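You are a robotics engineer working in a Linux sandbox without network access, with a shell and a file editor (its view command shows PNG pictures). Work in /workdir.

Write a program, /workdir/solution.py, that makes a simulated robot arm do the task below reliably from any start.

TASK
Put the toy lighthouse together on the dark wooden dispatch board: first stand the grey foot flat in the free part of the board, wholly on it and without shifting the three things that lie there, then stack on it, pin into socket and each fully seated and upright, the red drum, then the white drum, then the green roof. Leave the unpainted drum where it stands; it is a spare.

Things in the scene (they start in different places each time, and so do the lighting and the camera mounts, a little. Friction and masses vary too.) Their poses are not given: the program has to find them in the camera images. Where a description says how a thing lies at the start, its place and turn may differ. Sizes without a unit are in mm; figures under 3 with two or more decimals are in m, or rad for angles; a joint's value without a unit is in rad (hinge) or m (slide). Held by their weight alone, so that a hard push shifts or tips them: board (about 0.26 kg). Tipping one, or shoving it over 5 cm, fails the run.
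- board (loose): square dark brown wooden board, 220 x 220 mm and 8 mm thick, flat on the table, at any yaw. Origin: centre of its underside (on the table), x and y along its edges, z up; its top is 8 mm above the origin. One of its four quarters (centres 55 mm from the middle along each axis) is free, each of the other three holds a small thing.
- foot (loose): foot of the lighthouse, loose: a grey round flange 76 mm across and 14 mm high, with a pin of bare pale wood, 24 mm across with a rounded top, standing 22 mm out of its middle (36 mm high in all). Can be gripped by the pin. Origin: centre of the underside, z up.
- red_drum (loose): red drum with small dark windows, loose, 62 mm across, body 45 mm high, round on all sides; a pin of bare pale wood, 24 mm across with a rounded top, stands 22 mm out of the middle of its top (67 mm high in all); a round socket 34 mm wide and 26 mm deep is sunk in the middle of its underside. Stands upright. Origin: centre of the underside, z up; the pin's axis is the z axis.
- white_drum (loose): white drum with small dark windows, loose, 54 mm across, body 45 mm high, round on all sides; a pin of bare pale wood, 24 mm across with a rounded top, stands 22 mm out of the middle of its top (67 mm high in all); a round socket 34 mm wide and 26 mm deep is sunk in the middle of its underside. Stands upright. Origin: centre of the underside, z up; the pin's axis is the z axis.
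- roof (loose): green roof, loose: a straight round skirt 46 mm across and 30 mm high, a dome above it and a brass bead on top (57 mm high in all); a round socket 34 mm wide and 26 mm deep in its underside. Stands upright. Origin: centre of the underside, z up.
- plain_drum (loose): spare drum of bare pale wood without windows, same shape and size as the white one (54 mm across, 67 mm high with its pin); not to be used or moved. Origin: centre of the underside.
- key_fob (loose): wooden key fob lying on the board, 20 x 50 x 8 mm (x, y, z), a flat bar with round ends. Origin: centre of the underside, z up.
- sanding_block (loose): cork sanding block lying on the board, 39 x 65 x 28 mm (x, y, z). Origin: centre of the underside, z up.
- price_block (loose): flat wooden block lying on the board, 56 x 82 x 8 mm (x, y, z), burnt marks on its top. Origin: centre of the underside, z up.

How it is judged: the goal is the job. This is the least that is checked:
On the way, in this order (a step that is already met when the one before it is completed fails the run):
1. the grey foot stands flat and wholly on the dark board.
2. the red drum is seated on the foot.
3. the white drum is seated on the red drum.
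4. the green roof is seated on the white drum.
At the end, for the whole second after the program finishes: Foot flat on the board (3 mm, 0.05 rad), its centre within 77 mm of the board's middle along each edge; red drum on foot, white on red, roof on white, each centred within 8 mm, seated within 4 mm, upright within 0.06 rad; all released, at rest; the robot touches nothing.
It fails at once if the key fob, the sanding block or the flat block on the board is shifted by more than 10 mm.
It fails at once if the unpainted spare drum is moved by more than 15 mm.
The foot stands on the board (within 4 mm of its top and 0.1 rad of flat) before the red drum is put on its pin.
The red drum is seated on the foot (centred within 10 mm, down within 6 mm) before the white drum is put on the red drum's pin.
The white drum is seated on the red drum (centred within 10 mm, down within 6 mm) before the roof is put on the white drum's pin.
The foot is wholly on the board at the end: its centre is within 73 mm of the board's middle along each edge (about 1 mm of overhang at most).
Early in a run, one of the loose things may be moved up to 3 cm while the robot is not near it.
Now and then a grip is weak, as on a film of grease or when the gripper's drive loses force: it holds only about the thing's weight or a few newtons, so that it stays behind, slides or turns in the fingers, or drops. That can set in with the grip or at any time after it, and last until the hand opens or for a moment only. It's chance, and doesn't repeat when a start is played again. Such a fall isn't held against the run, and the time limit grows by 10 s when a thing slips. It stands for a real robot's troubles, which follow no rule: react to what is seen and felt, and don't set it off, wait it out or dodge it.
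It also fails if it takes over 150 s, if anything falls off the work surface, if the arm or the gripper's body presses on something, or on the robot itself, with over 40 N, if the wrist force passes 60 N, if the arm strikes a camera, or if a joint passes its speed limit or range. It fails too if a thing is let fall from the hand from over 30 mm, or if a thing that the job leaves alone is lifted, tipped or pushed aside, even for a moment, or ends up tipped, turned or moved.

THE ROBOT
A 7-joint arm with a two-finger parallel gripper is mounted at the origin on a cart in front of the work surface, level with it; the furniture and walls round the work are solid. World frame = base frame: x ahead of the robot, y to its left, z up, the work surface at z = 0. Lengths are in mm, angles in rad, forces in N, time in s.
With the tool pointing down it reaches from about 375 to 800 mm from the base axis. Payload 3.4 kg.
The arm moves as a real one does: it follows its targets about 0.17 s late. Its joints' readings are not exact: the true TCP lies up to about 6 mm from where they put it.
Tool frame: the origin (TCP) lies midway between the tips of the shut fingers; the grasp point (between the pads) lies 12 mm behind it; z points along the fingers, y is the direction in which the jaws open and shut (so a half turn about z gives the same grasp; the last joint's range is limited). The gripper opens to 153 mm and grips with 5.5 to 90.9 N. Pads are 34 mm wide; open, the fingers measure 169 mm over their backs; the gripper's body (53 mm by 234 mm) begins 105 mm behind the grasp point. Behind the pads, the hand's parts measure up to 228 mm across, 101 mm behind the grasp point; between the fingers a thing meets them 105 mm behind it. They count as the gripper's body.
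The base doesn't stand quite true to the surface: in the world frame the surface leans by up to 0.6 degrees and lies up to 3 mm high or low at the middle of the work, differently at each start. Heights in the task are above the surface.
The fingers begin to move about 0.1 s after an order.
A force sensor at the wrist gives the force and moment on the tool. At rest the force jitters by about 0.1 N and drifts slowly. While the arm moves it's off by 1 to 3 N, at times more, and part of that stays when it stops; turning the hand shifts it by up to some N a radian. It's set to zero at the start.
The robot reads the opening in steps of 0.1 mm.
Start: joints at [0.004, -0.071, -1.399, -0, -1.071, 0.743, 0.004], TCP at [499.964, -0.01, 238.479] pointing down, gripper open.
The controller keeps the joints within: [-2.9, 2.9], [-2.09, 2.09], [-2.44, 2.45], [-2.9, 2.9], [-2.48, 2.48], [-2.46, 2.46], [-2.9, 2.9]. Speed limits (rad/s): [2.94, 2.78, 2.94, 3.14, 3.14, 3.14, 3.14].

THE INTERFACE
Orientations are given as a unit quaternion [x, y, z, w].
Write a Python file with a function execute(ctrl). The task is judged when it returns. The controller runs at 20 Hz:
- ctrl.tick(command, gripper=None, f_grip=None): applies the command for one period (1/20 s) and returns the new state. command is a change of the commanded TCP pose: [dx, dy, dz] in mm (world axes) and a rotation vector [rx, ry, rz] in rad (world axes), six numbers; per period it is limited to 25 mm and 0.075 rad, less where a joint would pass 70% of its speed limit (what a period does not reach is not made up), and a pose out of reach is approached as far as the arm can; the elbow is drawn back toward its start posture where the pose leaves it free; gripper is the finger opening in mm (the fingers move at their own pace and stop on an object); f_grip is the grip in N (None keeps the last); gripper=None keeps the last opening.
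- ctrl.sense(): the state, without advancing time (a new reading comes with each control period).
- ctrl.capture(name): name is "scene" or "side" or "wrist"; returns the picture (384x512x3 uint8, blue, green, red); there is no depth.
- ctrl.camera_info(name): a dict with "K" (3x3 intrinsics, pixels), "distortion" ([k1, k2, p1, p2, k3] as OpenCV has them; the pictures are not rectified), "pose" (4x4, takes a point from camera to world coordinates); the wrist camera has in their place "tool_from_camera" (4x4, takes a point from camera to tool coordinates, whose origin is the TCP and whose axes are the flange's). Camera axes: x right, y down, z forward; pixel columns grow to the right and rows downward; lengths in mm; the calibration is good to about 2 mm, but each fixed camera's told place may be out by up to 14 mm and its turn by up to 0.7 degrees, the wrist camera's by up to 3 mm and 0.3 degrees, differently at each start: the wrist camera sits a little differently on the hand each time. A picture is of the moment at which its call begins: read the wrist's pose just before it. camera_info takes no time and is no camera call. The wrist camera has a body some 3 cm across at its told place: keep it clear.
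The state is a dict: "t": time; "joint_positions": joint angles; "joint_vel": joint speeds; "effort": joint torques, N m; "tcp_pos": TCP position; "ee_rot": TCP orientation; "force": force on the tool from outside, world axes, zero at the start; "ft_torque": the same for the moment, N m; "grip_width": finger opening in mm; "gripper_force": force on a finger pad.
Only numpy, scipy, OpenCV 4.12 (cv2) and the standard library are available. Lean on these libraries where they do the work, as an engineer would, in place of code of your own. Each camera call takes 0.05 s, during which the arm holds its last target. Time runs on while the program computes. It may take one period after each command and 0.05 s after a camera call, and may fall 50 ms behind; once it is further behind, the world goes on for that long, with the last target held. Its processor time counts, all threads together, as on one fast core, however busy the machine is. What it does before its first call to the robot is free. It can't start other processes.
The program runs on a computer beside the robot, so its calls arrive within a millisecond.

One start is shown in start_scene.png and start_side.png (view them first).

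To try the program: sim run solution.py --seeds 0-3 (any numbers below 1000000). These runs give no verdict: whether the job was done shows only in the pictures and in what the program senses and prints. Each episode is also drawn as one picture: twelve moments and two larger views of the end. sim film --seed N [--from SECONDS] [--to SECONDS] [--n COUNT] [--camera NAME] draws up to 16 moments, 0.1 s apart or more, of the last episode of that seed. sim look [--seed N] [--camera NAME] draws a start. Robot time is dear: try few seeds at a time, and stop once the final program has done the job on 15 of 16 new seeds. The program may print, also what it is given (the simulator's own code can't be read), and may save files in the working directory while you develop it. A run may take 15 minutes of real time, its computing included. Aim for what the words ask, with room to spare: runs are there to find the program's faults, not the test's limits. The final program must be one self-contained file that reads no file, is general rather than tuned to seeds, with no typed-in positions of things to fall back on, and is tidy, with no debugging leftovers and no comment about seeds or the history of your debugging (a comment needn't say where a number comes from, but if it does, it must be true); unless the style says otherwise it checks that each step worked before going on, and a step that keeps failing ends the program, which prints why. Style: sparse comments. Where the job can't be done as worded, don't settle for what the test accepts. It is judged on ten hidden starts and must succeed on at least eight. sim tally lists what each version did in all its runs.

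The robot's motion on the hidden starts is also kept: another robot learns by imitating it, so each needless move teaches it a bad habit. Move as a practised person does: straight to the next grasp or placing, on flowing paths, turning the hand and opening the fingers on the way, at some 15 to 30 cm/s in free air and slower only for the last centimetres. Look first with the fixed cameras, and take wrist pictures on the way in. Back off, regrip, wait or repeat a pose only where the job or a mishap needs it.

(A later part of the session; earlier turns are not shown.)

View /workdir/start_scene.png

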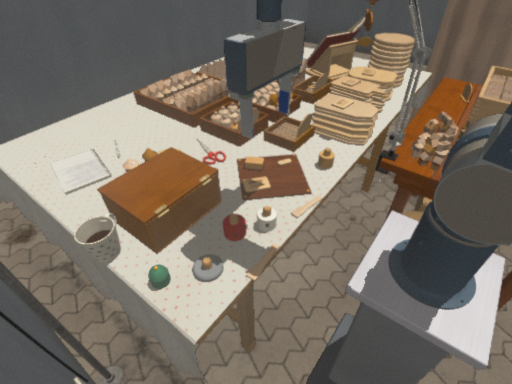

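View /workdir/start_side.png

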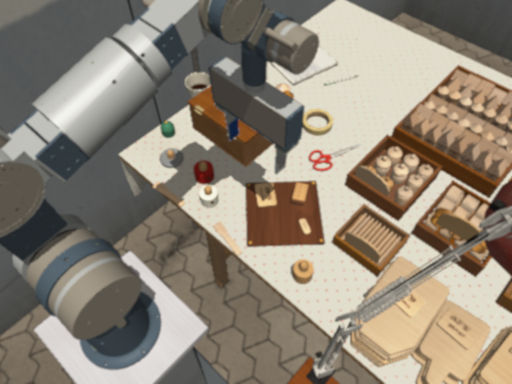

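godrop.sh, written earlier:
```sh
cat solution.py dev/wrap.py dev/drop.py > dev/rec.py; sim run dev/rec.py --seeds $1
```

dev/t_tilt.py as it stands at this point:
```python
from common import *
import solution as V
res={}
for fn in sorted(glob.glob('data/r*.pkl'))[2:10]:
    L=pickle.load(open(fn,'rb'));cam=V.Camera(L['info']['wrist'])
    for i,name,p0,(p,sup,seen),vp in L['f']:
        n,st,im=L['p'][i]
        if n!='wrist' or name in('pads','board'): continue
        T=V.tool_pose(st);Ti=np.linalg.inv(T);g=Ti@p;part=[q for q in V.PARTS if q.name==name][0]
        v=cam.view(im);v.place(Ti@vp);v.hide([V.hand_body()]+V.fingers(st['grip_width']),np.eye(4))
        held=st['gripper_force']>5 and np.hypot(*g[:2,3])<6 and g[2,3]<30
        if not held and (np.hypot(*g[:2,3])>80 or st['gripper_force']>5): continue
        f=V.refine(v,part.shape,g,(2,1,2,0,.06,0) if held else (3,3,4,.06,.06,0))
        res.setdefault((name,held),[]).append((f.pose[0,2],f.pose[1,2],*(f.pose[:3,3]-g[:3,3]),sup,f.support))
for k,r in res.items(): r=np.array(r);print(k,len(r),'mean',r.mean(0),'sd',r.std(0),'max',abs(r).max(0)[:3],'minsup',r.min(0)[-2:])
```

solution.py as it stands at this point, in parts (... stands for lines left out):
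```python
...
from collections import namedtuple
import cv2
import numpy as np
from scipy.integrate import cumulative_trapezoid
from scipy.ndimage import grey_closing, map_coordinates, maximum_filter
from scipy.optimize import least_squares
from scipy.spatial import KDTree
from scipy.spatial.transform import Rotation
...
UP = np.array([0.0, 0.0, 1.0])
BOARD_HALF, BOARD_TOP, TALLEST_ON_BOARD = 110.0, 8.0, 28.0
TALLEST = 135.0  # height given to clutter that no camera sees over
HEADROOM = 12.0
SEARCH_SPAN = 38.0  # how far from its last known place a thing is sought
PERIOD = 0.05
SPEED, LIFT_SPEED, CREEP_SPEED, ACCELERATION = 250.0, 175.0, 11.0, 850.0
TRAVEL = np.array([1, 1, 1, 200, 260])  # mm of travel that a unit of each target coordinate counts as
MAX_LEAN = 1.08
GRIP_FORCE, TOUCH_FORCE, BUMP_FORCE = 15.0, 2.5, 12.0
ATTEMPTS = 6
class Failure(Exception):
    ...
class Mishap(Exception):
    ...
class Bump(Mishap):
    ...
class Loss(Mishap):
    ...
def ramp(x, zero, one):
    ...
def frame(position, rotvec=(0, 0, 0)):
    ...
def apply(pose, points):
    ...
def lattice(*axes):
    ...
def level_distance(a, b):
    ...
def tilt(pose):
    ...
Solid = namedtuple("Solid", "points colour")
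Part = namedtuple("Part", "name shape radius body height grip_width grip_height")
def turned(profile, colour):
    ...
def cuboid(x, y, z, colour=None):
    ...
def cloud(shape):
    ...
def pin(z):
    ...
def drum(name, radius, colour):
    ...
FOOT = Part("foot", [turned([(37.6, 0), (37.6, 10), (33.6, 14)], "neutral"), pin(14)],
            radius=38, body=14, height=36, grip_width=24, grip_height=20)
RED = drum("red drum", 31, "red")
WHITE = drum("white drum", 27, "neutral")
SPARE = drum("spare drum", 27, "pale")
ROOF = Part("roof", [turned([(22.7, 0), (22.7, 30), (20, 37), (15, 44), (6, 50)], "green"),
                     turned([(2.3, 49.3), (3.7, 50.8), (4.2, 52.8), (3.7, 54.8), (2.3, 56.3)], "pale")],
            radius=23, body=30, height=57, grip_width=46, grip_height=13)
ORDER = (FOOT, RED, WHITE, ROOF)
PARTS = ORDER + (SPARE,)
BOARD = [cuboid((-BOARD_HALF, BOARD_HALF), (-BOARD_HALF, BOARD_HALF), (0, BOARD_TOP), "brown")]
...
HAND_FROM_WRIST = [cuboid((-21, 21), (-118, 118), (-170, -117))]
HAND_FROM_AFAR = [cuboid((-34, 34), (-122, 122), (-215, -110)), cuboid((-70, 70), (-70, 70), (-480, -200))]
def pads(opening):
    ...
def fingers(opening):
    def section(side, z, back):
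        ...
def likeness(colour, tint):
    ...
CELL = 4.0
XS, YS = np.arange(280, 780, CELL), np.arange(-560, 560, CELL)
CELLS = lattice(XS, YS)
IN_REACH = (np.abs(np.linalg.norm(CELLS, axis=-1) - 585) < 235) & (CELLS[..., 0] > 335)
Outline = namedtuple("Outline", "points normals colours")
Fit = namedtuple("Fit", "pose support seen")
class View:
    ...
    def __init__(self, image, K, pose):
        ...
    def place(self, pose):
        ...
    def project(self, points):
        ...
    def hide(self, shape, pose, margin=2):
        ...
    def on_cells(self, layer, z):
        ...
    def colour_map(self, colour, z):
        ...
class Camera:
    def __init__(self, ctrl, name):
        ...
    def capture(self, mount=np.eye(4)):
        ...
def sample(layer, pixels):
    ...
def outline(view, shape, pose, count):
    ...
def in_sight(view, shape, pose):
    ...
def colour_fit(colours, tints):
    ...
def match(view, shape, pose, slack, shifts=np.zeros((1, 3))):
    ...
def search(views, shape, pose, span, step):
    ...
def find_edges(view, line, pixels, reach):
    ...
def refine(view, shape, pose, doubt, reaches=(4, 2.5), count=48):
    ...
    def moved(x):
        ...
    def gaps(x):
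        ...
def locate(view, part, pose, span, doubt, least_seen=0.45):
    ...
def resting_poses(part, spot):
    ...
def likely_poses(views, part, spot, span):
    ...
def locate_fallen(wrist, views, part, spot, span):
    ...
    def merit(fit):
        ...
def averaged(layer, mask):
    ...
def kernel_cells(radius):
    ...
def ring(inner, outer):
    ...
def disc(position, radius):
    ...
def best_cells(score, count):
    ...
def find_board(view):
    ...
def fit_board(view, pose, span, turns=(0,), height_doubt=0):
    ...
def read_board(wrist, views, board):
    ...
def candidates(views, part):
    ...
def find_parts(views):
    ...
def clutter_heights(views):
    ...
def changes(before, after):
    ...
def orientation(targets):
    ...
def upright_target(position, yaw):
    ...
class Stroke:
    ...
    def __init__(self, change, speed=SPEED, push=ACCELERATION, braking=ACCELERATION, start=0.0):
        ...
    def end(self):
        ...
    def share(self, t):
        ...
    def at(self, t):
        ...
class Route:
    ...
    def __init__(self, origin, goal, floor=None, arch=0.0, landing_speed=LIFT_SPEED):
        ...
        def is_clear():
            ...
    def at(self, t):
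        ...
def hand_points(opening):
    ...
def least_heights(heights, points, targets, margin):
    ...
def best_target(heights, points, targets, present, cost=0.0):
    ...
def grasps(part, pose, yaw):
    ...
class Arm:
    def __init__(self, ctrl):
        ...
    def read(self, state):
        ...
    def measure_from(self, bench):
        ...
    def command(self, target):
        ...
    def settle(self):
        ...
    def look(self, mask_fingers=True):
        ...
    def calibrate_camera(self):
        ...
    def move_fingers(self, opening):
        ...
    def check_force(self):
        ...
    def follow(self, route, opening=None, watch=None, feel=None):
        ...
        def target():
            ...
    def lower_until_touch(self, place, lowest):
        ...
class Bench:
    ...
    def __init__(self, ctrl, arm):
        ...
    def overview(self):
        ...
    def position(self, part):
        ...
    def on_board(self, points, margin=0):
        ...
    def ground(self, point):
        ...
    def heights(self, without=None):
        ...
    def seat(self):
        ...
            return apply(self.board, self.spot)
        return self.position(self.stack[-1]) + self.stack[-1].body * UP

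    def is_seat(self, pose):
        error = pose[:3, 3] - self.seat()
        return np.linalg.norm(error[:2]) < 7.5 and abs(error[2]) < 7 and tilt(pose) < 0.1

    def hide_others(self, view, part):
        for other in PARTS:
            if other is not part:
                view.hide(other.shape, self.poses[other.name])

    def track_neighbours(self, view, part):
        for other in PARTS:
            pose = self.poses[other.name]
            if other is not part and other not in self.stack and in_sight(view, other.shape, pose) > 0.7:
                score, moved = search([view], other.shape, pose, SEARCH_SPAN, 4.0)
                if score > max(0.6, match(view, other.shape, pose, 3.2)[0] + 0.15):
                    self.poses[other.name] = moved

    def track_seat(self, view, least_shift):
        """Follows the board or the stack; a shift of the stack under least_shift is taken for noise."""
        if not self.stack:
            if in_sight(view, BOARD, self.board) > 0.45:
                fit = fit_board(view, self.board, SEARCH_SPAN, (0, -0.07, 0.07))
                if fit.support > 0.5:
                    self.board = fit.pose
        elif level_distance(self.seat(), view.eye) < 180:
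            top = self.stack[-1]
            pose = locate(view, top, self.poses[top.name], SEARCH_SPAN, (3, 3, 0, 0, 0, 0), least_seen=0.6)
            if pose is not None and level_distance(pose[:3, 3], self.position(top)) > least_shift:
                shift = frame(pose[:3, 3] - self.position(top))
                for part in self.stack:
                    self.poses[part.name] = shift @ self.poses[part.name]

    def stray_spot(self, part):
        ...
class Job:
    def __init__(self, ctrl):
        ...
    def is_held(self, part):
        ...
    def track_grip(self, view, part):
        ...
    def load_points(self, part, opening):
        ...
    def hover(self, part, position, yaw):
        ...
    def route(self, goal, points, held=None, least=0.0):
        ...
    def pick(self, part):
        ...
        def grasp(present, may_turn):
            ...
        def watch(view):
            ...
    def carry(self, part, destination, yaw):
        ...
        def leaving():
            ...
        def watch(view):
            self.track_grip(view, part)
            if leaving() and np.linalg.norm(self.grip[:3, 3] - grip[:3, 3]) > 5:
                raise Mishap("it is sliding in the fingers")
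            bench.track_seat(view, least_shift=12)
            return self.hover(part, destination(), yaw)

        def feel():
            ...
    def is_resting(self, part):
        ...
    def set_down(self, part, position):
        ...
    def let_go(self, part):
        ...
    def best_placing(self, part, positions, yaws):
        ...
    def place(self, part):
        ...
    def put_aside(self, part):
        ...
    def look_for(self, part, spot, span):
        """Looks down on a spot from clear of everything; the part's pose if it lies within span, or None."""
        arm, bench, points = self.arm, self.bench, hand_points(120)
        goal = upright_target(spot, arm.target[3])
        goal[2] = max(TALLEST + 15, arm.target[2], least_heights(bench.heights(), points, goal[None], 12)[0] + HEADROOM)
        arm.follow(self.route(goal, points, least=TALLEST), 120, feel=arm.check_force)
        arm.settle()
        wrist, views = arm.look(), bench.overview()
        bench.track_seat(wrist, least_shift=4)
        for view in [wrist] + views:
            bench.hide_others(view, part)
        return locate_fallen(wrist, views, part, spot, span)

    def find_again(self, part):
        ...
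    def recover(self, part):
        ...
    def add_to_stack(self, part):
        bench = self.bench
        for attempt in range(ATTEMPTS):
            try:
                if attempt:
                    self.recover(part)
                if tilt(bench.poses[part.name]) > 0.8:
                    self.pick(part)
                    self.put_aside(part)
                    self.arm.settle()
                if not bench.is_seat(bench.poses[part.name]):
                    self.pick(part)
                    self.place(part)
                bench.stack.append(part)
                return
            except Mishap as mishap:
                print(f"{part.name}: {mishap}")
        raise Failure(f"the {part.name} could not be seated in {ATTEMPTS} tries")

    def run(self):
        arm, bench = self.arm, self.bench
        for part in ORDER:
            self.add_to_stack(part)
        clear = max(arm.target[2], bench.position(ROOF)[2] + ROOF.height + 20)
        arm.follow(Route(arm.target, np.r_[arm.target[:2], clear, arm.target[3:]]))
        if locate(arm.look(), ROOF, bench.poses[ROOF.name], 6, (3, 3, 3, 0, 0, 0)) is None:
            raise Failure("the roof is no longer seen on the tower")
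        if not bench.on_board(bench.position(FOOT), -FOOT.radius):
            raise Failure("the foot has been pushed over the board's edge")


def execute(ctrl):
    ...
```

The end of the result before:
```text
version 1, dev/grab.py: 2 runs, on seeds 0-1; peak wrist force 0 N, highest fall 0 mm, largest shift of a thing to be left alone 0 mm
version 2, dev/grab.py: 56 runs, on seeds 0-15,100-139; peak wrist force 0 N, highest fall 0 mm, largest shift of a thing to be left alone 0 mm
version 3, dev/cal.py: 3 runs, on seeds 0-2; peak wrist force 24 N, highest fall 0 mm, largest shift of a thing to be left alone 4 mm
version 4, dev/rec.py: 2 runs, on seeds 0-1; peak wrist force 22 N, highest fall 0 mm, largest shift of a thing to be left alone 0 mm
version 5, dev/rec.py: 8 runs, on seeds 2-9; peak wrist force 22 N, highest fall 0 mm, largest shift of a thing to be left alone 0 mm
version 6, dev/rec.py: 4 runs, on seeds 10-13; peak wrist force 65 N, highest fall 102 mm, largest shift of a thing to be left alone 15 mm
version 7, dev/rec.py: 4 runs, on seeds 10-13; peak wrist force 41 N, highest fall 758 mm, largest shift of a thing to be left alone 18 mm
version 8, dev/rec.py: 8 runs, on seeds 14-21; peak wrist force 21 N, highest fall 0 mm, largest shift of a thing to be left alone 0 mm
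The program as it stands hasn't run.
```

```bash
cd /workdir && sh dev/godrop.sh 22-24 2>&1 | cut -c1-220 | tail -120
```

```text
seed 22: ran (33.86 s, 1.56 s of it while the program computed)
  peaks (forces smoothed over 0.04 s; joint_speed as a share of its limit): {'wrist_N': 15.06, 'joint_speed': 0.43}
  printed:
    /workdir/data/r227893_2968.pkl
    2.67   picked foot: from home [-0.8 -1.7  2.1] yaw/lean [0. 0.] grip [ 0.6 -0.  20.4] 0.00
    3.77 INJECT [502.7 118.1 107.1]
    4.12 foot: it slipped from the fingers
    5.42   found [500.   64.9  27.3] axis [ 3. -4.  8.]
    8.10   picked foot: from home [  16.  -176.    29.9] yaw/lean [-0.9  0.8] grip [-1.3  0.1 20.8] 0.00
    8.40 foot: the grip is weak
    11.10   found [499.4  66.   27.6] axis [ 4. -5.  8.]
    13.42   picked foot: from home [  15.8 -175.1   29.3] yaw/lean [-0.9  0.8] grip [-0.4  0.2 21.1] 0.00
    14.62   seat moved [-1.2  3.5  0. ]
    16.22   placed foot err [0.1 0.2 0.5]
    19.32   picked red drum: from home [-13.1  12.9   0.7] yaw/lean [-0.5  0. ] grip [ 0.6  0.5 18.8] 0.00
    20.42 INJECT [503.2 -14.4  82.2]
    20.82 red drum: it slipped from the fingers
    22.32   found [523.  -45.2   8.6] axis [ 0.  0. 10.]
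    24.89   picked red drum: from home [  45.4 -144.2    8.9] yaw/lean [0.8 0. ] grip [ 0.5 -0.1 19.5] 0.00
    26.99 red drum: it is not seated
    30.34   stray [ 534.8 -134.8    8. ]
    32.25 Stopped: the red drum is nowhere to be seen
seed 23: ran (39.02 s, 0.87 s of it while the program computed)
  peaks (forces smoothed over 0.04 s; joint_speed as a share of its limit): {'wrist_N': 17.21, 'joint_speed': 0.29}
  printed:
    /workdir/data/r227893_2970.pkl
    2.91   picked foot: from home [ 3.6 -2.3 -0.3] yaw/lean [0. 0.] grip [ 0.4 -0.3 20.5] 0.00
    4.91 INJECT [535.5 -54.   99.1]
    5.26 foot: it slipped from the fingers
    6.76   found [534.1 -99.   10.6] axis [ 0.  0. 10.]
    8.55   picked foot: from home [  53.5 -410.1    9. ] yaw/lean [0. 0.] grip [-0.   0.  20.6] 0.00
    10.50   placed foot err [ 0.7 -0.1 -0. ]
    13.15   picked red drum: from home [ 1.6 -1.2 -1.2] yaw/lean [0. 0.] grip [ 0.1  0.2 18.9] 0.00
    13.45 red drum: the grip is weak
    14.00   found [452.1  75.9  -0.6] axis [ 0.  0. 10.]
    14.60   picked red drum: from home [ 1.7 -1.2 -0.9] yaw/lean [0. 0.] grip [-0.6  0.3 18.3] 0.00
    17.20   placed red drum err [ 1.6 -0.8  0.2]
    20.05   picked white drum: from home [ 1.6 -0.5 -2.1] yaw/lean [0. 0.] grip [-0.1  0.3 17.2] 0.00
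    21.25 INJECT [493.7  14.  130.9]
    21.60 white drum: it slipped from the fingers
    22.60   found [513.4 -35.8   7.3] axis [ 0.  0. 10.]
    24.60   picked white drum: from home [  78.3 -207.2    7. ] yaw/lean [0.5 0. ] grip [-0.3  0.1 18.3] 0.00
    26.95   placed white drum err [ 0.7 -0.6 -0. ]
    30.10   picked roof: from home [-12.   -7.3   2.3] yaw/lean [0.5 0. ] grip [-0.1  0.  13.7] 0.00
    30.70 INJECT [ 391.2 -312.5   55.9]
    31.00 roof: it slipped from the fingers
    32.40   found [ 448.2 -279.1    2.1] axis [ 0.  0. 10.]
    34.30   picked roof: from home [55.5 35.4  1.7] yaw/lean [0.5 0. ] grip [-0.2  0.1 14.3] 0.00
    36.85   placed roof err [1.6 0.  1.6]
    37.60 The lighthouse stands.
seed 24: ran (48.73 s, 0.97 s of it while the program computed)
  peaks (forces smoothed over 0.04 s; joint_speed as a share of its limit): {'wrist_N': 17.75, 'joint_speed': 0.5}
  printed:
    /workdir/data/r227893_2969.pkl
    3.11   picked foot: from home [ 4.8 -2.6  7. ] yaw/lean [0. 0.] grip [ 0.3  0.2 19.7] 0.00
    4.71   seat moved [ 1.3 -3.4  0. ]
    4.81 INJECT [548.7  94.7 164.1]
    5.11 foot: it slipped from the fingers
    6.26   found [574.8  46.7   6.9] axis [-0.  1. 10.]
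    8.33   picked foot: from home [ 131.7 -312.2    9.8] yaw/lean [ 0. -0.] grip [ 0.1 -2.3 22.7] 0.00
    10.23   placed foot err [0.5 1.9 2.6]
    12.88   picked red drum: from home [ 1.8 -2.8  3.5] yaw/lean [0.3 0. ] grip [ 0.4  0.  18.2] 0.00
    13.53 INJECT [456.1 142.   64.8]
    13.83 red drum: it slipped from the fingers
    15.33   found [491.3 104.    0.9] axis [ 0.  0. 10.]
    17.29   picked red drum: from home [ 54.  -57.    3.2] yaw/lean [0.3 0. ] grip [ 0.4  0.  18. ] 0.00
    19.74   placed red drum err [ 1.9 -0.7  0.1]
    22.44   picked white drum: from home [ 1.  -0.2 -0.7] yaw/lean [0.3 0. ] grip [ 0.4 -0.3 18.7] 0.00
    23.24 INJECT [ 462.2 -208.5   97.7]
    23.64 white drum: it slipped from the fingers
    24.64   found [558.5 -71.   35.9] axis [ 4. -9.  0.]
    28.02   picked white drum: from home [142.  189.9  38.1] yaw/lean [ 1.9 -0.8] grip [-21.    0.1  16.3] 0.82
    28.52 white drum: the grip is weak
    32.12   aside [ 419.4 -258.8   30.     1.2    0.8]
    32.17   found [ 419.5 -258.9    6.3] axis [ 0.  0. 10.]
    34.82   picked white drum: from home [-0.4  3.   0. ] yaw/lean [0.7 0. ] grip [ 0.4 -0.2 18.4] 0.00
    37.82   placed white drum err [1.9 0.6 0.2]
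    40.77   picked roof: from home [ 2.2 -4.2  5.3] yaw/lean [0.7 0. ] grip [ 0.9  0.2 15.2] 0.00
    42.47 INJECT [579.8  11.7 170.9]
    42.77 roof: it slipped from the fingers
    43.37   found [605.9 -40.6 116.2] axis [ 0.  0. 10.]
    45.32   picked roof: from home [ 150.7 -306.2  115. ] yaw/lean [-0.2  0. ] grip [ 0.3  0.  14. ] 0.00
    46.52   placed roof err [ 0.2 -0.   1.1]
    47.27 The lighthouse stands.
seed 22 drawn, picture: /workdir/pics/film_90_22.png
seed 23 drawn, picture: /workdir/pics/film_90_23.png
seed 24 drawn, picture: /workdir/pics/film_90_24.png
3 run
```

View /workdir/pics/film_90_22.png

```bash
cd /workdir && cat dev/st.py dev/wrap.py; python3 dev/st.py 2968 24.5 29 | tail -110; sim tally | tail -3
```

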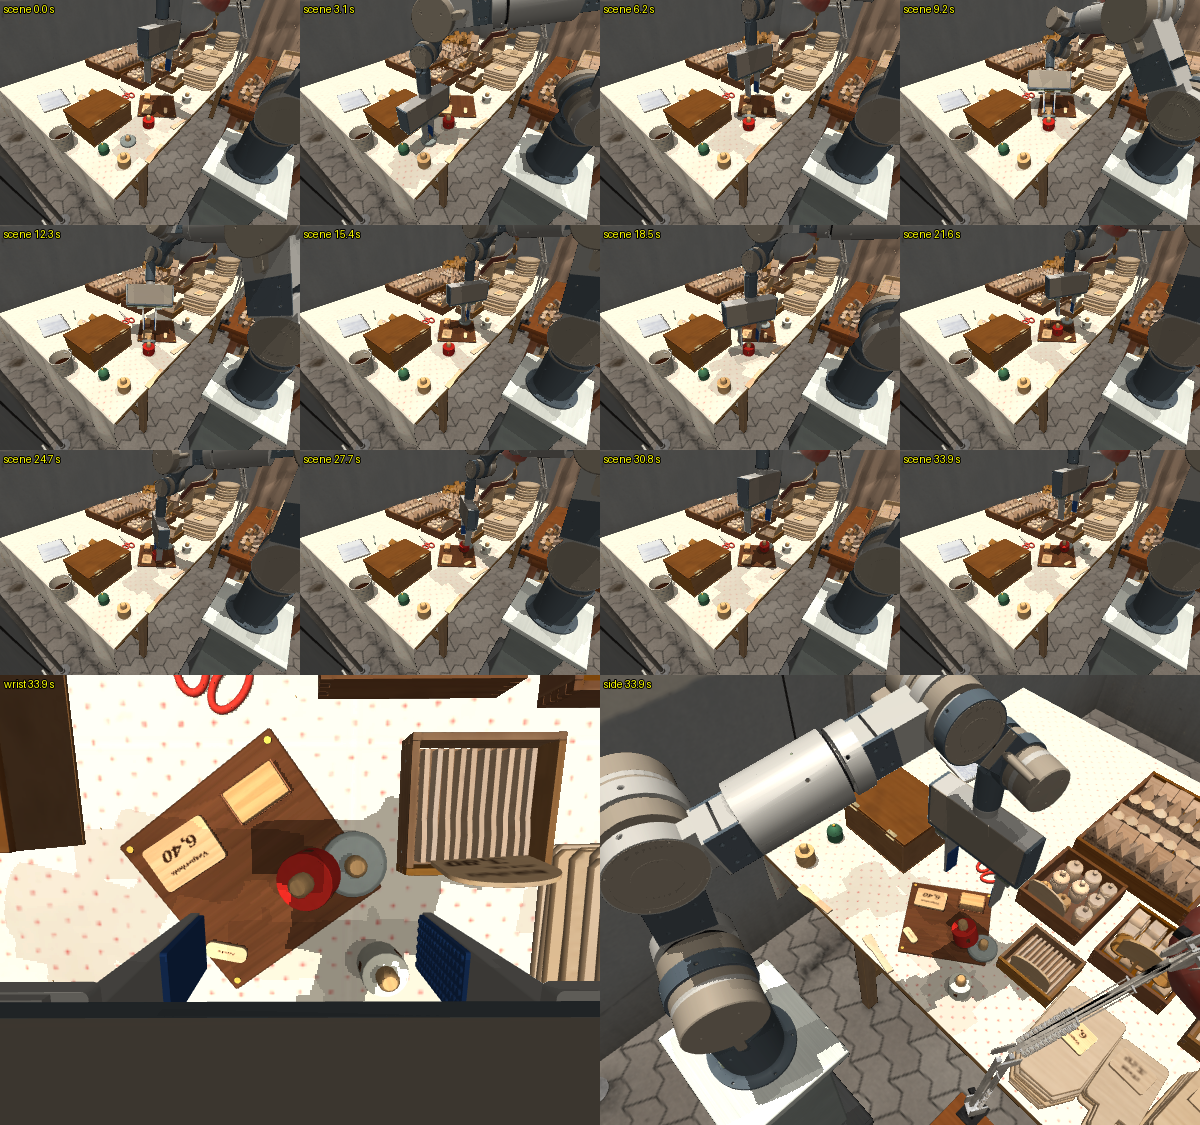

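```text
from common import *
L=load(sys.argv[1]);a,b=map(float,sys.argv[2:4])
for c,g,s in L['s']:
    if a<=s['t']<=b: print('%.2f'%s['t'],c[:3],s['tcp_pos'].round(1),g,s['grip_width'].__round__(1),'%.1f'%s['gripper_force'],s['force'].round(1))
ims=[]
for n,s,im in L['p']:
    if a<=s['t']<=b: im=im.copy();cv2.putText(im,'%.2f'%s['t'],(5,20),0,.7,(0,255,255),2);ims.append(im)
cv2.imwrite('pics/z3.png',tile(ims[:20],4))

import pickle as _pk, time as _tm, os as _os
_LOG={'s':[],'p':[],'f':[],'msg':[]}
class _Rec:
    def __init__(s,c): s.c=c
    def sense(s): return s.c.sense()
    def camera_info(s,n):
        i=s.c.camera_info(n);_LOG.setdefault('info',{})[n]=i;return i
    def capture(s,n):
        st=s.c.sense();im=s.c.capture(n);_LOG['p'].append((n,st,im));return im
    def tick(s,cmd,g=None,f=None):
        st=s.c.tick(cmd,g,f);_LOG['s'].append((np.array(cmd),g,st));return st
_refine=refine
def refine(view,shape,pose,*a,**k):
    f=_refine(view,shape,pose,*a,**k)
    name=next((p.name for p in PARTS if p.shape is shape),'board' if shape is BOARD else 'pads')
    _LOG['f'].append((len(_LOG['p'])-1,name,pose,tuple(f),view.pose));return f
_print=print
def print(*a):
    t=_LOG['s'][-1][2]['t'] if _LOG['s'] else 0
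    _print('%.2f'%t,*a)
def _trace(cls,name,fmt):
    f=getattr(cls,name)
    def g(self,*a,**k):
        r=f(self,*a,**k);m=fmt(self,r,*a)
        if m: print(m)
        return r
    setattr(cls,name,g)
_trace(Job,'find_again',lambda s,r,p:'  found %s axis %s'%(r[:3,3],(r[:3,2]*10).round(0)))
_trace(Bench,'stray_spot',lambda s,r,p:'  stray %s'%r)
_trace(Job,'pick',lambda s,r,p:'  picked %s: from home %s yaw/lean %s grip %s %.2f'%(p.name,s.bench.position(p)-s.bench.homes[p.name],s.arm.target[3:],s.grip[:3,3],np.pi-tilt(s.grip)))
_trace(Job,'place',lambda s,r,p:'  placed %s err %s'%(p.name,s.bench.position(p)-s.bench.seat()))
_trace(Job,'put_aside',lambda s,r,p:'  aside %s'%s.arm.target)
_ts=Bench.track_seat
def _ts2(s,v,**k):
    a=s.seat().copy();_ts(s,v,**k)
    if level_distance(a,s.seat())>3: print('  seat moved',s.seat()-a)
Bench.track_seat=_ts2
_execute=execute
def execute(ctrl):
    np.set_printoptions(precision=1,suppress=True)
    fn='/workdir/data/r%d_%d.pkl'%(_tm.time()%1e6,_os.getpid());_print(fn)
    try: _execute(_Rec(ctrl))
    finally:
        _LOG['p']=[(n,s,cv2.imencode('.jpg',im,[cv2.IMWRITE_JPEG_QUALITY,98,cv2.IMWRITE_JPEG_SAMPLING_FACTOR,cv2.IMWRITE_JPEG_SAMPLING_FACTOR_444])[1]) for n,s,im in _LOG['p']]
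        _pk.dump(_LOG,open(fn,'wb'))
24.54 [ 0.    0.   -1.25] [524.4 -47.1  29.6] 82 82.0 0.0 [ 0.2  0.3 -0.4]
24.59 [ 0.    0.   -0.71] [524.7 -47.3  26.8] 82 82.0 0.0 [-0.2  0.1 -0.2]
24.64 [0. 0. 0.] [524.8 -47.4  24.8] 52 82.0 0.0 [-0.4 -0.5 -0.5]
24.69 [0. 0. 0.] [524.8 -47.5  23.4] 52 82.0 0.0 [-0.  -0.3 -0.1]
24.74 [0. 0. 0.] [524.9 -47.6  22.6] 52 77.2 0.0 [-0.2  0.1  0.1]
24.79 [0. 0. 0.] [525.  -47.7  22.3] 52 68.3 0.0 [-0.2 -0.1 -0. ]
24.84 [0. 0. 0.] [525.1 -47.7  22.2] 52 62.3 15.0 [-0.3 -0.3  1. ]
24.89 [0. 0. 0.] [525.2 -47.7  22.2] 52 62.2 15.0 [-0.5 -0.   0.8]
24.99 [0.   0.   0.17] [525.3 -47.7  22.2] 52 62.2 15.0 [-0.7  0.3  3.2]
25.04 [0.   0.   1.15] [525.3 -47.8  22.2] 52 62.2 15.0 [-1.   0.4  4.2]
25.09 [0.   0.   2.86] [525.3 -47.8  22.2] 52 62.2 15.0 [-0.8  0.5  4.2]
25.14 [0.   0.   4.93] [525.3 -47.8  22.2] 52 62.2 15.0 [-0.4  0.2  0.3]
25.19 [0.   0.   6.87] [524.8 -47.7  22.8] 52 62.2 15.0 [ 0.4 -0.2 -2. ]
25.24 [ 0.02 -0.14  8.23] [523.4 -47.6  24.9] 52 62.2 15.0 [-0.4 -0.3 -2.1]
25.29 [ 0.28 -1.86 13.03] [522.4 -47.6  29. ] 52 62.2 15.0 [-0.2 -0.6 -2.6]
25.39 [ 0.83 -5.66 11.3 ] [523.2 -48.3  44.4] 52 62.2 15.0 [-0.8  0.7 -0.7]
25.44 [ 0.93 -6.3   5.39] [525.5 -49.5  53.4] 52 62.2 15.0 [-0.1  1.2 -0.9]
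25.49 [ 1.22 -8.27  3.3 ] [527.1 -52.   61.9] 52 62.2 15.0 [ 0.3  1.3 -0.3]
25.54 [ 1.46 -9.83  1.47] [528.4 -56.2  69.5] 52 62.2 15.0 [-0.   2.3  0.2]
25.59 [  1.59 -10.77   0.31] [530.  -62.4  75.4] 52 62.2 15.0 [-0.3  1.1 -0.1]
25.64 [  1.62 -10.95   0.  ] [531.4 -70.4  79.4] 52 62.2 15.0 [-0.6  0.6  0.1]
25.69 [  2.23 -15.08  -0.29] [532.1 -79.8  81.4] 52 62.2 15.0 [-0.2  0.1 -0.8]
25.79 [  1.75 -11.51  -2.21] [ 534.  -101.3   81.8] 52 62.2 15.0 [ 0.  -1.2 -1.2]
25.84 [ 0.77 -5.2  -3.36] [ 534.9 -110.8   81.3] 52 62.2 15.0 [-0.4 -0.  -0.7]
25.89 [ 0.47 -3.19 -4.62] [ 536.1 -119.3   80.3] 52 62.2 15.0 [ 0.  -0.9 -0.2]
25.94 [ 0.22 -1.51 -5.31] [ 537.4 -126.6   78.3] 52 62.2 15.0 [ 0.1 -1.9 -0.7]
25.99 [ 0.06 -0.4  -5.34] [ 537.9 -132.    75.1] 52 62.2 15.0 [-0.6 -1.  -0.3]
26.04 [ 0.   -0.02 -5.03] [ 538.3 -135.5   70.7] 52 62.2 15.0 [-0.1 -1.4 -0.5]
26.09 [ 0.    0.   -4.48] [ 538.4 -137.3   65.7] 52 62.2 15.0 [-0.1 -0.8 -0.5]
26.14 [ 0.    0.   -3.74] [ 538.1 -137.8   60.2] 52 62.2 15.0 [ 0.  -0.6 -0.5]
26.19 [ 0.   0.  -2.9] [ 537.4 -137.7   54.8] 52 62.2 15.0 [ 0.4 -0.1 -0.8]
26.24 [ 0.    0.   -2.04] [ 536.7 -137.5   50. ] 52 62.2 15.0 [-0.3 -0.5 -0.9]
26.29 [ 0.    0.   -1.24] [ 536.4 -137.4   46. ] 52 62.2 15.0 [ 0.2 -0.3 -1.8]
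26.34 [ 0.22 -0.15 -0.55] [ 536.3 -137.4   43.1] 52 62.2 15.0 [ 0.1  0.2 -1.9]
26.39 [ 0.22 -0.15 -0.55] [ 536.6 -137.5   41.2] 52 62.2 15.0 [-0.3 -0.3 -1.5]
26.44 [ 0.18 -0.14 -0.55] [ 537.2 -137.6   40.1] 52 62.2 15.0 [ 0.  -0.6 -1.4]
26.49 [ 0.09 -0.12 -0.55] [ 537.9 -137.8   39.5] 52 62.2 15.0 [ 0.2 -0.3 -1.2]
26.54 [-0.02 -0.09 -0.55] [ 538.4 -137.9   39. ] 52 62.2 15.0 [-0.  -0.2 -1. ]
26.59 [-0.1  -0.07 -0.55] [ 538.8 -138.1   38.6] 52 62.2 15.0 [ 0.1 -0.2 -0.7]
26.64 [-0.15 -0.05 -0.55] [ 539.  -138.3   38.1] 52 62.2 15.4 [-0.   0.1 -0. ]
26.69 [-0.18 -0.02 -0.55] [ 539.3 -138.5   37.7] 52 62.2 15.9 [-0.3  0.3  1. ]
26.74 [0.   0.   2.45] [ 539.5 -138.8   37.5] 52 62.2 16.2 [-0.   0.5  1.7]
26.79 [0. 0. 0.] [ 539.6 -139.    37.3] 82 62.2 16.6 [-0.1  0.9  2.3]
26.84 [0. 0. 0.] [ 539.5 -139.1   37.3] 82 62.2 16.5 [0.  0.7 2.5]
26.89 [0. 0. 0.] [ 539.5 -139.3   37.3] 82 67.0 0.1 [-0.3  0.2  0.4]
26.94 [0. 0. 0.] [ 539.5 -139.4   37.4] 82 75.4 0.0 [-0.1 -0.2  0.1]
26.99 [0. 0. 0.] [ 539.3 -139.4   37.5] 82 79.7 0.0 [ 0.1 -0.1  0.2]
27.09 [0. 0. 0.] [ 539.  -139.4   37.7] 82 81.7 0.0 [ 0.1 -0.  -0. ]
27.19 [ 0.65 -0.11  0.18] [ 538.9 -139.3   37.8] 120 82.0 0.0 [ 0.1 -0.1  0.1]
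27.24 [ 0.33 -0.06  1.15] [ 538.8 -139.3   37.8] 120 82.0 0.1 [ 0.2 -0.3  0. ]
27.29 [0.   0.   2.86] [ 538.6 -139.2   37.9] 120 86.8 0.0 [-0.3 -0.2 -0.2]
27.34 [0.   0.   4.92] [ 538.4 -139.2   38.3] 120 95.7 0.0 [ 0.3 -0.2 -0.3]
27.39 [0.   0.   6.87] [ 538.1 -139.1   39.5] 120 106.0 0.0 [ 0.2 -0.6 -0.9]
27.44 [0.   0.   8.23] [ 537.7 -139.    42. ] 120 114.8 0.0 [-0.2 -0.  -1.1]
27.49 [0.   0.   8.73] [ 537.4 -138.9   46.4] 120 118.2 0.0 [ 0.  -0.2 -1. ]
27.54 [0.   0.   8.75] [ 537.5 -139.    52.8] 120 119.4 0.0 [-0.2 -0.6 -1.2]
27.59 [0.   0.   8.75] [ 538.2 -139.1   60.9] 120 119.8 0.0 [-0.4 -0.3 -0.4]
27.64 [0.   0.   8.75] [ 539.2 -139.4   70. ] 120 119.9 0.0 [ 0.4 -0.   0. ]
27.69 [0.   0.   8.75] [ 540.1 -139.6   79.4] 120 119.9 0.0 [ 0.4 -0.1  0.3]
27.74 [0.   0.   8.75] [ 540.7 -139.8   88.8] 120 119.9 0.0 [ 0.4 -0.7 -0.2]
27.79 [0.   0.   8.65] [ 540.9 -139.8   97.7] 120 119.9 0.0 [-0.  -0.4 -0. ]
27.84 [0.   0.   7.83] [ 540.8 -139.8  106.4] 120 120.1 0.0 [-0.1 -0.6 -0.2]
27.89 [0.   0.   6.22] [ 540.6 -139.8  114.7] 120 120.1 0.0 [ 0.6 -0.5  0.2]
27.94 [0.   0.   4.19] [ 540.5 -139.7  122.6] 120 120.1 0.0 [ 0.5 -0.6  0.1]
27.99 [0.  0.  2.2] [ 540.7 -139.8  129.9] 120 120.1 0.0 [-0.4 -0.4  0.3]
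28.04 [0.  0.  0.7] [ 541.  -139.9  136. ] 120 120.1 0.0 [-0.3 -0.2  0.7]
28.09 [0.   0.   0.05] [ 541.3 -140.   140.5] 120 120.1 0.0 [-0.1  0.2  1.4]
28.14 [0. 0. 0.] [ 541.3 -139.9  143. ] 120 120.1 0.0 [ 0.1 -0.5  1.4]
28.19 [0. 0. 0.] [ 540.8 -139.8  144. ] 120 120.1 0.0 [ 0.3 -0.5  0.7]
28.24 [0. 0. 0.] [ 540.  -139.6  143.9] 120 120.1 0.0 [-0.1 -0.2  0.4]
28.29 [0. 0. 0.] [ 539.4 -139.4  143.8] 120 120.1 0.0 [-0.1 -0.4 -0.1]
28.34 [0. 0. 0.] [ 539.1 -139.4  143.6] 120 120.1 0.0 [-0.2 -0.3  0. ]
28.79 [-0.02  0.08  0.18] [ 539.1 -139.4  143.9] 153 120.1 0.0 [ 0.  -0.6 -0.1]
28.84 [-0.15  0.54  1.15] [ 539.2 -139.4  144.1] 153 120.1 0.0 [ 0.2 -0.5  0.1]
28.89 [-0.39  1.39  2.87] [ 539.2 -139.4  144.2] 153 124.8 0.0 [ 0.2 -0.6 -0.3]
28.94 [-0.72  2.55  4.93] [ 538.8 -139.1  144.7] 153 133.7 0.0 [ 0.6 -0.8 -0.2]
28.99 [-1.1   3.87  6.86] [ 538.2 -138.4  145.9] 153 144.1 0.0 [ 0.8 -0.7 -0.8]
version 8, dev/rec.py: 8 runs, on seeds 14-21; peak wrist force 21 N, highest fall 0 mm, largest shift of a thing to be left alone 0 mm
version 9, dev/rec.py: 3 runs, on seeds 22-24; peak wrist force 18 N, highest fall 82 mm, largest shift of a thing to be left alone 44 mm
The program as it stands hasn't run.
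```

```bash
cd /workdir && python3 dev/st.py 2968 20.3 26.0 >/dev/null; cat dev/common.py; cat dev/ana.py
```

View /workdir/pics/z3.png

```text
import sys,pickle,glob,time;sys.path.insert(0,'dev');sys.path.insert(0,'.')
import numpy as np,cv2
np.set_printoptions(precision=2,suppress=True,linewidth=200)
def starts(): return [pickle.load(open(f,'rb')) for f in sorted(glob.glob('data/g*.pkl'))]
def draw(V,view,shape,pose,im,s=1,o=(0,0),col=(0,255,255)):
    l=V.outline(view,shape,pose,60)
    for p in view.project(V.apply(pose,l.points)):
        cv2.circle(im,(int((p[0]+.5-o[0])*s),int((p[1]+.5-o[1])*s)),1 if s>2 else 0,col,-1)
def crop(V,view,shape,pose,half=50,size=400,txt=''):
    c=view.project(V.apply(pose,np.vstack([s.points for s in shape]).mean(0)[None]))[0].round().astype(int)-half
    im=cv2.warpAffine(view.image,np.array([[1.,0,-c[0]],[0,1,-c[1]]]),(2*half,2*half))
    im=cv2.resize(im,(size,size),interpolation=cv2.INTER_CUBIC);draw(V,view,shape,pose,im,size/2/half,c,(255,0,255))
    cv2.putText(im,txt,(3,14),0,.5,(0,0,0),3);cv2.putText(im,txt,(3,14),0,.5,(0,255,255),1);return im
def tile(ims,n):
    ims=ims+[ims[0]*0]*(-len(ims)%n);return np.vstack([np.hstack(ims[i:i+n]) for i in range(0,len(ims),n)])
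def load(k):
    L=pickle.load(open(glob.glob('data/r*%s.pkl'%k)[0],'rb'))
    L['p']=[(n,s,cv2.imdecode(im,1) if im.ndim<3 else im) for n,s,im in L['p']];return L
class Fake:
    def __init__(s,info): s.info=info;s.im={}
    def sense(s): return s.state
    def capture(s,n): return s.im[n]
    def camera_info(s,n): return s.info[n]
def mkview(V,L,i,pose):
    n,st,im=L['p'][i];f=Fake(L['info']);f.im[n]=im;v=V.Camera(f,n).capture();v.place(pose);return v
from common import *
import solution as V
L=load(sys.argv[1])
t0,t1=(float(x) for x in sys.argv[2:4]) if len(sys.argv)>3 else (0,999)
sh={p.name:p.shape for p in V.PARTS};sh['board']=V.BOARD
ims=[]
for i,name,p0,(p,sup,seen),vp in L['f']:
    n,st,im=L['p'][i]
    if n!='wrist' or name=='pads' or not t0<=st['t']<=t1: continue
    v=mkview(V,L,i,vp)
    print('%.2f'%st['t'],name.ljust(10),'tcp',st['tcp_pos'].round(),'world',p[:3,3].round(1),'axis',p[:3,2],'sup %.2f seen %.2f'%(sup,seen))
    if name!='board': ims.append(crop(V,v,sh[name],p,70,250,'%.2f %s %.2f'%(st['t'],name,sup)))
cv2.imwrite('pics/z.png',tile(ims[:64],8))
S=L['s'];t=np.array([s['t'] for _,_,s in S]);P=np.array([s['tcp_pos'] for _,_,s in S]);F=np.array([s['force'] for _,_,s in S])
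v=np.r_[0,np.linalg.norm(np.diff(P,axis=0),axis=1)/np.diff(t)]
im=np.full((900,2000,3),255,'u1');a,b=max(t0,0),min(t1,t[-1])
def pl(y,y0,sc,c): cv2.polylines(im,[np.c_[(t-a)/(b-a)*2000,y0-y*sc].astype('i4')],False,c);cv2.line(im,(0,y0),(2000,y0),(200,200,200))
pl(v,330,1,(0,0,0));pl(P[:,2],330,1,(0,0,255));pl(F[:,2],600,10,(255,0,0));pl(np.hypot(F[:,0],F[:,1]),600,10,(0,150,0))
pl(np.array([s['grip_width'] for _,_,s in S]),880,1.5,(0,0,0));pl(np.array([s['gripper_force'] for _,_,s in S]),880,8,(0,0,255))
for k in range(int(a),int(b)+1): cv2.putText(im,str(k),(int((k-a)/(b-a)*2000),350),0,.5,(0,0,0))
cv2.imwrite('pics/z2.png',im)
```

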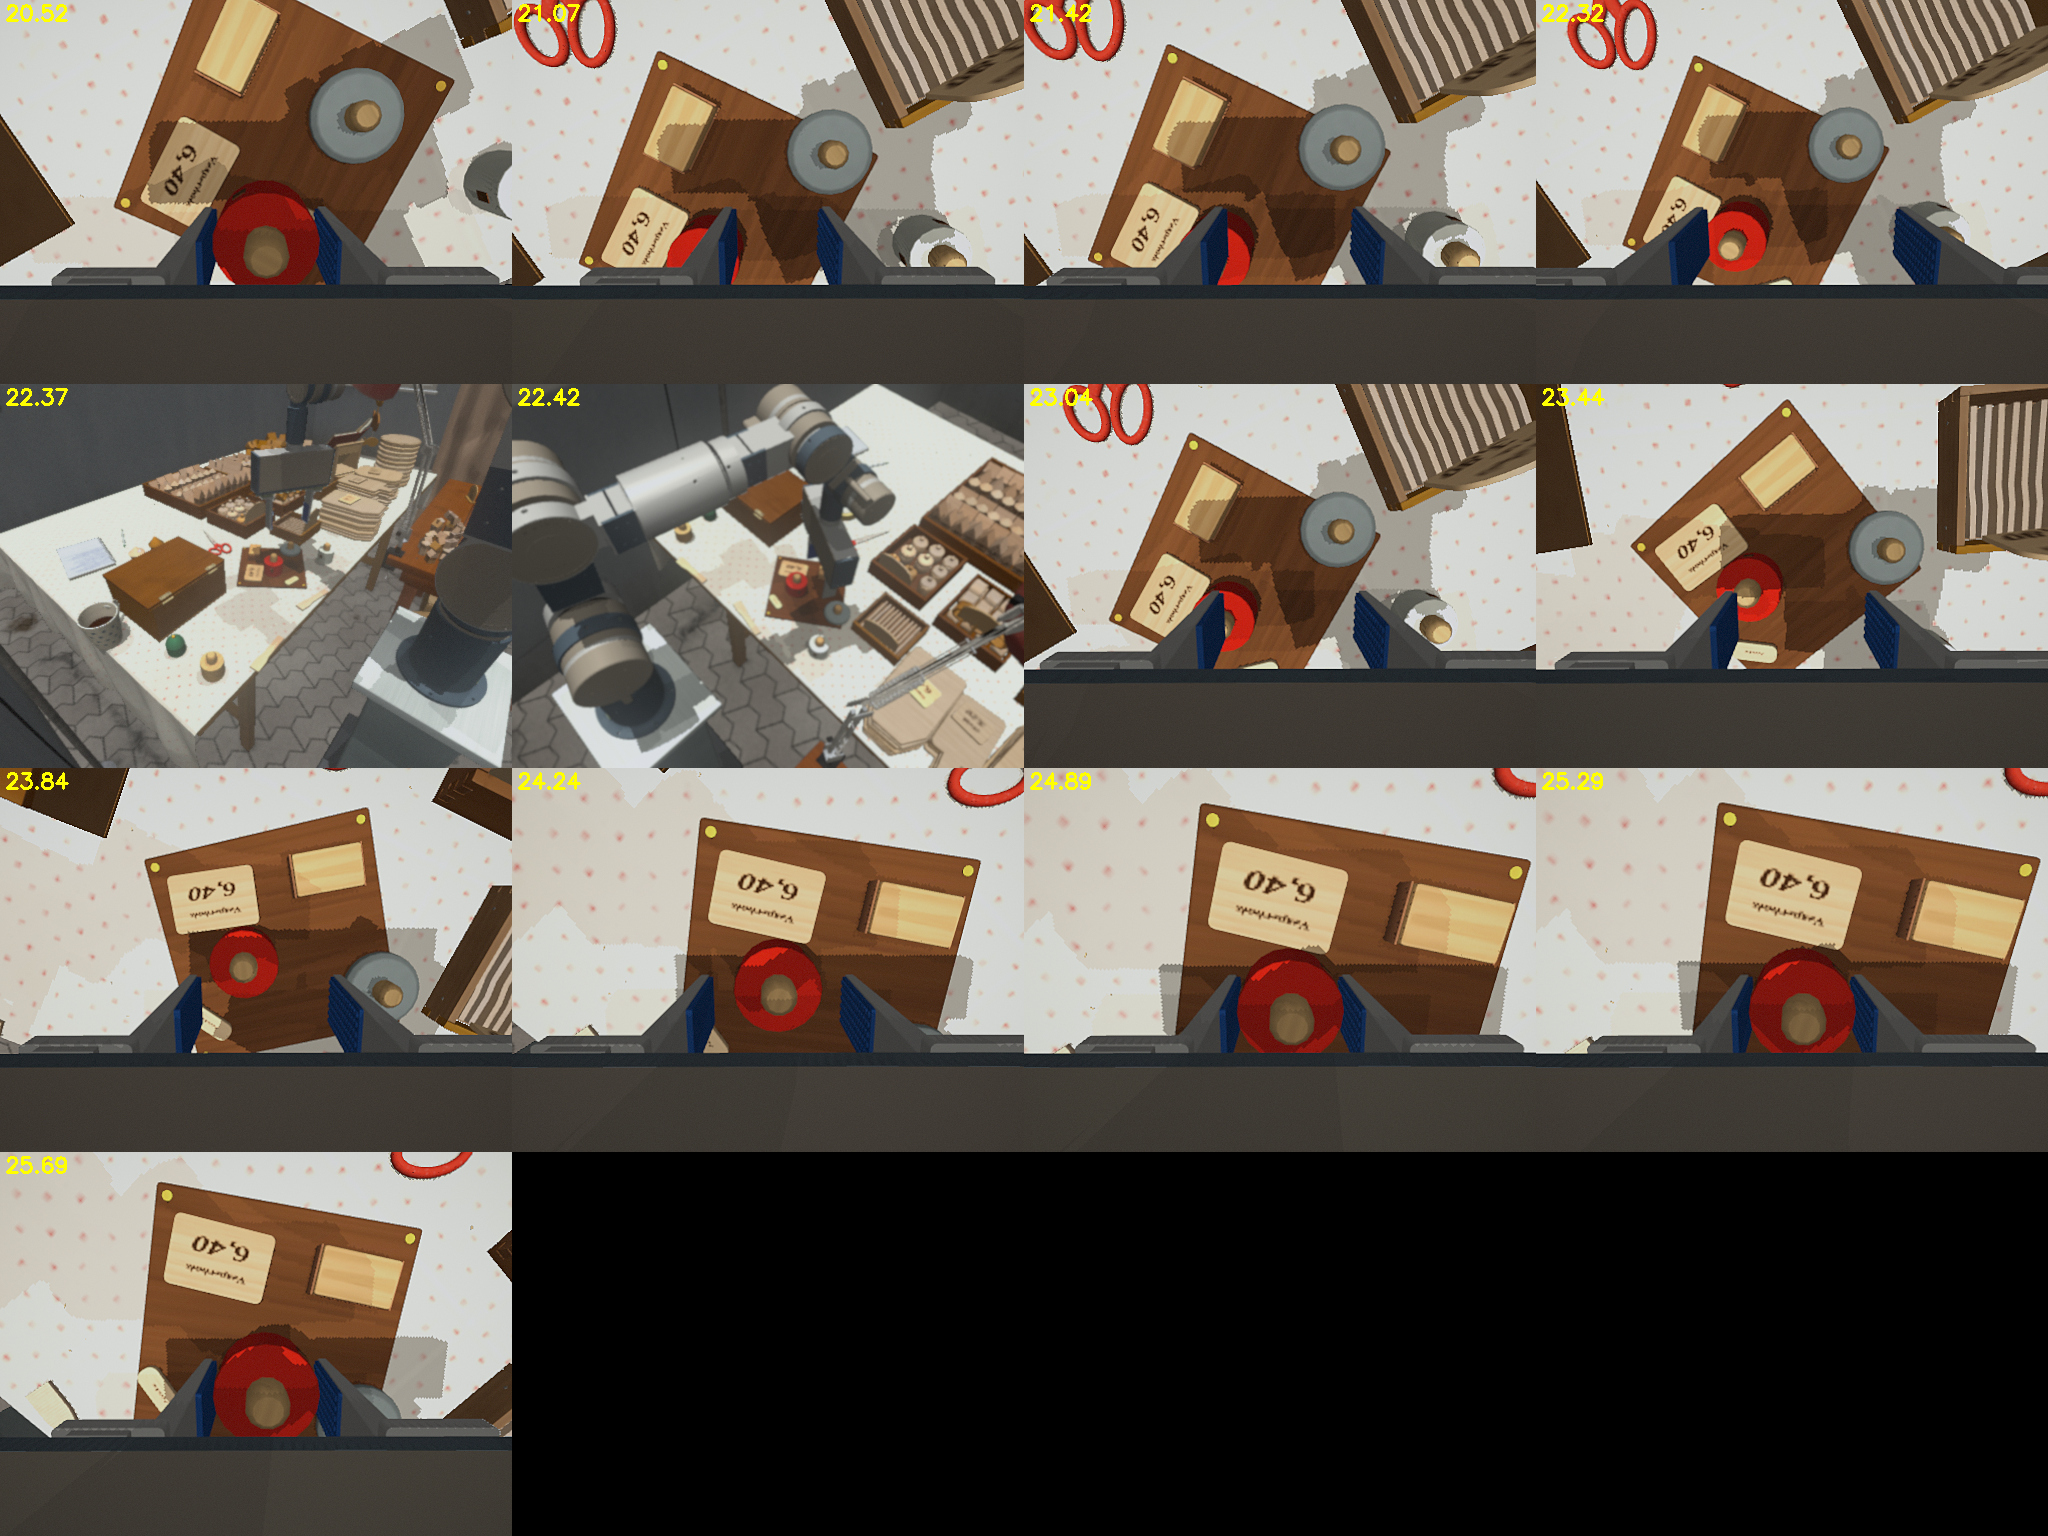

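```bash
cd /workdir && cp solution.py dev/v3.py && python3 - <<'E'
s=open('solution.py').read()
def rep(a,b):
    global s
    assert s.count(a)==1,a
    s=s.replace(a,b)
rep('''    def track_seat(self, view, least_shift):''','''    def track_seat(self, view, least_shift, span):''')
rep('''fit_board(view, self.board, SEARCH_SPAN, (0, -0.07, 0.07))''','''fit_board(view, self.board, SEARCH_SPAN, (0, -0.07, 0.07))''')
rep('''self.poses[top.name], SEARCH_SPAN, (3, 3, 0, 0, 0, 0), least_seen=0.6)''','''self.poses[top.name], span, (3, 3, 0, 0, 0, 0), least_seen=0.6)''')
rep('''bench.track_seat(view, least_shift=12)''','''bench.track_seat(view, least_shift=12, span=SEARCH_SPAN)''')
rep('''bench.track_seat(wrist, least_shift=4)''','''bench.track_seat(wrist, least_shift=4, span=2 * SEARCH_SPAN)''')
rep('''    def hide_others(self, view, part):''','''    def foot_overhangs(self):
        return not self.on_board(self.position(FOOT), -FOOT.radius)

    def hide_others(self, view, part):''')
rep('''                if tilt(bench.poses[part.name]) > 0.8:
                    self.pick(part)
                    self.put_aside(part)
                    self.arm.settle()
''','''                foot_knocked = part is RED and bench.foot_overhangs()
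                if foot_knocked or tilt(bench.poses[part.name]) > 0.8:
                    self.pick(part)
                    self.put_aside(part)
                    self.arm.settle()
                if foot_knocked:
                    self.add_to_stack(bench.stack.pop())
''')
rep('''        if not bench.on_board(bench.position(FOOT), -FOOT.radius):''','''        if bench.foot_overhangs():''')
open('solution.py','w').write(s)
E
cat > dev/t_k.py <<'E'
from common import *
import solution as V
sh={p.name:p for p in V.PARTS}
for f in sorted(glob.glob('data/r*.pkl'))[-3:]:
    k=f[-8:-4];L=load(k)
    for i,(n,st,im) in enumerate(L['p']):
        if n=='wrist' and i+1<len(L['p']) and L['p'][i+1][0]=='scene' and i>3:
            fs=[x for x in L['f'] if x[0] in(i,i+2)]
            if not fs: continue
            vp=fs[0][4];v=mkview(V,L,i,vp);v.hide(V.HAND_FROM_WRIST+V.fingers(st['grip_width']),vp@np.linalg.inv(np.array(L['info']['wrist']['tool_from_camera'])))
            tops=[x for x in L['f'] if x[0]<i and x[1] in sh and abs(x[2][2,3]-x[3][0][2,3])>0 and x[3][0][2,2]>0.99]
            name=fs[0][1]
            if name not in sh or name==fs[-1][1]: print(k,'%.2f'%st['t'],name,'skip');continue
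            p0=[x for x in tops if x[1]==name][-1][3][0]
            for span in (38,76):
                t=time.time();p=V.locate(v,sh[name],p0,span,(3,3,0,0,0,0),0.6)
                print(k,'%.2f'%st['t'],name,span,None if p is None else p[:3,3]-p0[:3,3],'%.3f'%(time.time()-t))
E
python3 dev/t_k.py
```

```text
2968 5.42 board skip
2968 11.10 board skip
2968 22.32 foot 38 None 0.013
2968 22.32 foot 76 [ 11.99 -46.81   0.  ] 0.019
2968 28.34 foot 38 None 0.010
2968 28.34 foot 76 [ 13.55 -52.15   0.  ] 0.020
2968 32.25 foot 38 None 0.011
2968 32.25 foot 76 [ 13.12 -51.46   0.  ] 0.019
2969 6.26 board skip
2969 15.33 foot 38 [ 0.41 -1.78  0.  ] 0.011
2969 15.33 foot 76 [ 0.41 -1.78  0.  ] 0.017
2969 24.64 red drum 38 [-0.13  1.93  0.  ] 0.010
2969 24.64 red drum 76 [-0.13  1.93  0.  ] 0.017
2970 6.76 board skip
2970 22.60 red drum 38 [-0.45 -1.39  0.  ] 0.010
2970 22.60 red drum 76 [-0.45 -1.39  0.  ] 0.017
2970 32.40 roof skip
```

```bash
cd /workdir && sed -i 's/fit = fit_board(view, self.board, SEARCH_SPAN, (0, -0.07, 0.07))/fit = fit_board(view, self.board, span, (0, -0.07, 0.07))/' solution.py && cat > dev/over.py <<'E'

_place=Job.place
_once=[]
def _pl(self,part):
    if part is FOOT and not _once:
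        _once.append(1);b=self.bench;spot=b.spot.copy();b.spot[:2]=np.sign(spot[:2])*(92,80)
        _place(self,part);b.spot=spot
    else: _place(self,part)
Job.place=_pl
E
cat solution.py dev/wrap.py dev/over.py > dev/rec.py; sim run dev/rec.py --seeds 22 | cut -c1-200
```

```text
seed 22: ran (37.28 s, 0.28 s of it while the program computed)
  peaks (forces smoothed over 0.04 s; joint_speed as a share of its limit): {'wrist_N': 18.54, 'joint_speed': 0.21}
  printed:
    /workdir/data/r228080_3128.pkl
    2.67   picked foot: from home [-0.8 -1.7  2. ] yaw/lean [0. 0.] grip [ 0.6 -0.  20.4] 0.00
    6.27   placed foot err [ 1.  -1.1  2.1]
    9.47   picked red drum: from home [-2.8  1.2  0.5] yaw/lean [-0.5  0. ] grip [ 0.8  0.4 18.8] 0.00
    11.22   aside [480.2  95.4  18.7  -0.4   0. ]
    14.27   picked foot: from home [  39.8 -437.1   11.2] yaw/lean [-0.8  0. ] grip [ 0.2 -0.2 20.8] 0.00
    16.27   placed foot err [ 1.2 -0.2  0.2]
    18.92   picked red drum: from home [2.2 0.5 0.4] yaw/lean [-0.4  0. ] grip [ 0.7  0.4 19.2] 0.00
    21.62   placed red drum err [ 1.7 -1.   0.6]
    23.97   picked white drum: from home [-1.9  1.5  0.8] yaw/lean [-0.4  0. ] grip [ 0.3  0.2 18.1] 0.00
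    26.47   placed white drum err [1.4 0.4 0.1]
    30.02   picked roof: from home [-1.5 -2.3  0.3] yaw/lean [-0.4  0. ] grip [ 1.   0.3 15. ] 0.00
    30.32 roof: the grip is weak
    30.87   found [522.6 354.6   1.6] axis [ 0.  0. 10.]
    31.47   picked roof: from home [-2.2 -2.5  0.4] yaw/lean [-0.4  0. ] grip [ 0.3  0.2 14.9] 0.00
    35.12   placed roof err [ 1.4 -1.   1.7]
    35.87 The lighthouse stands.
seed 22 drawn, picture: /workdir/pics/film_91_22.png
1 run
```

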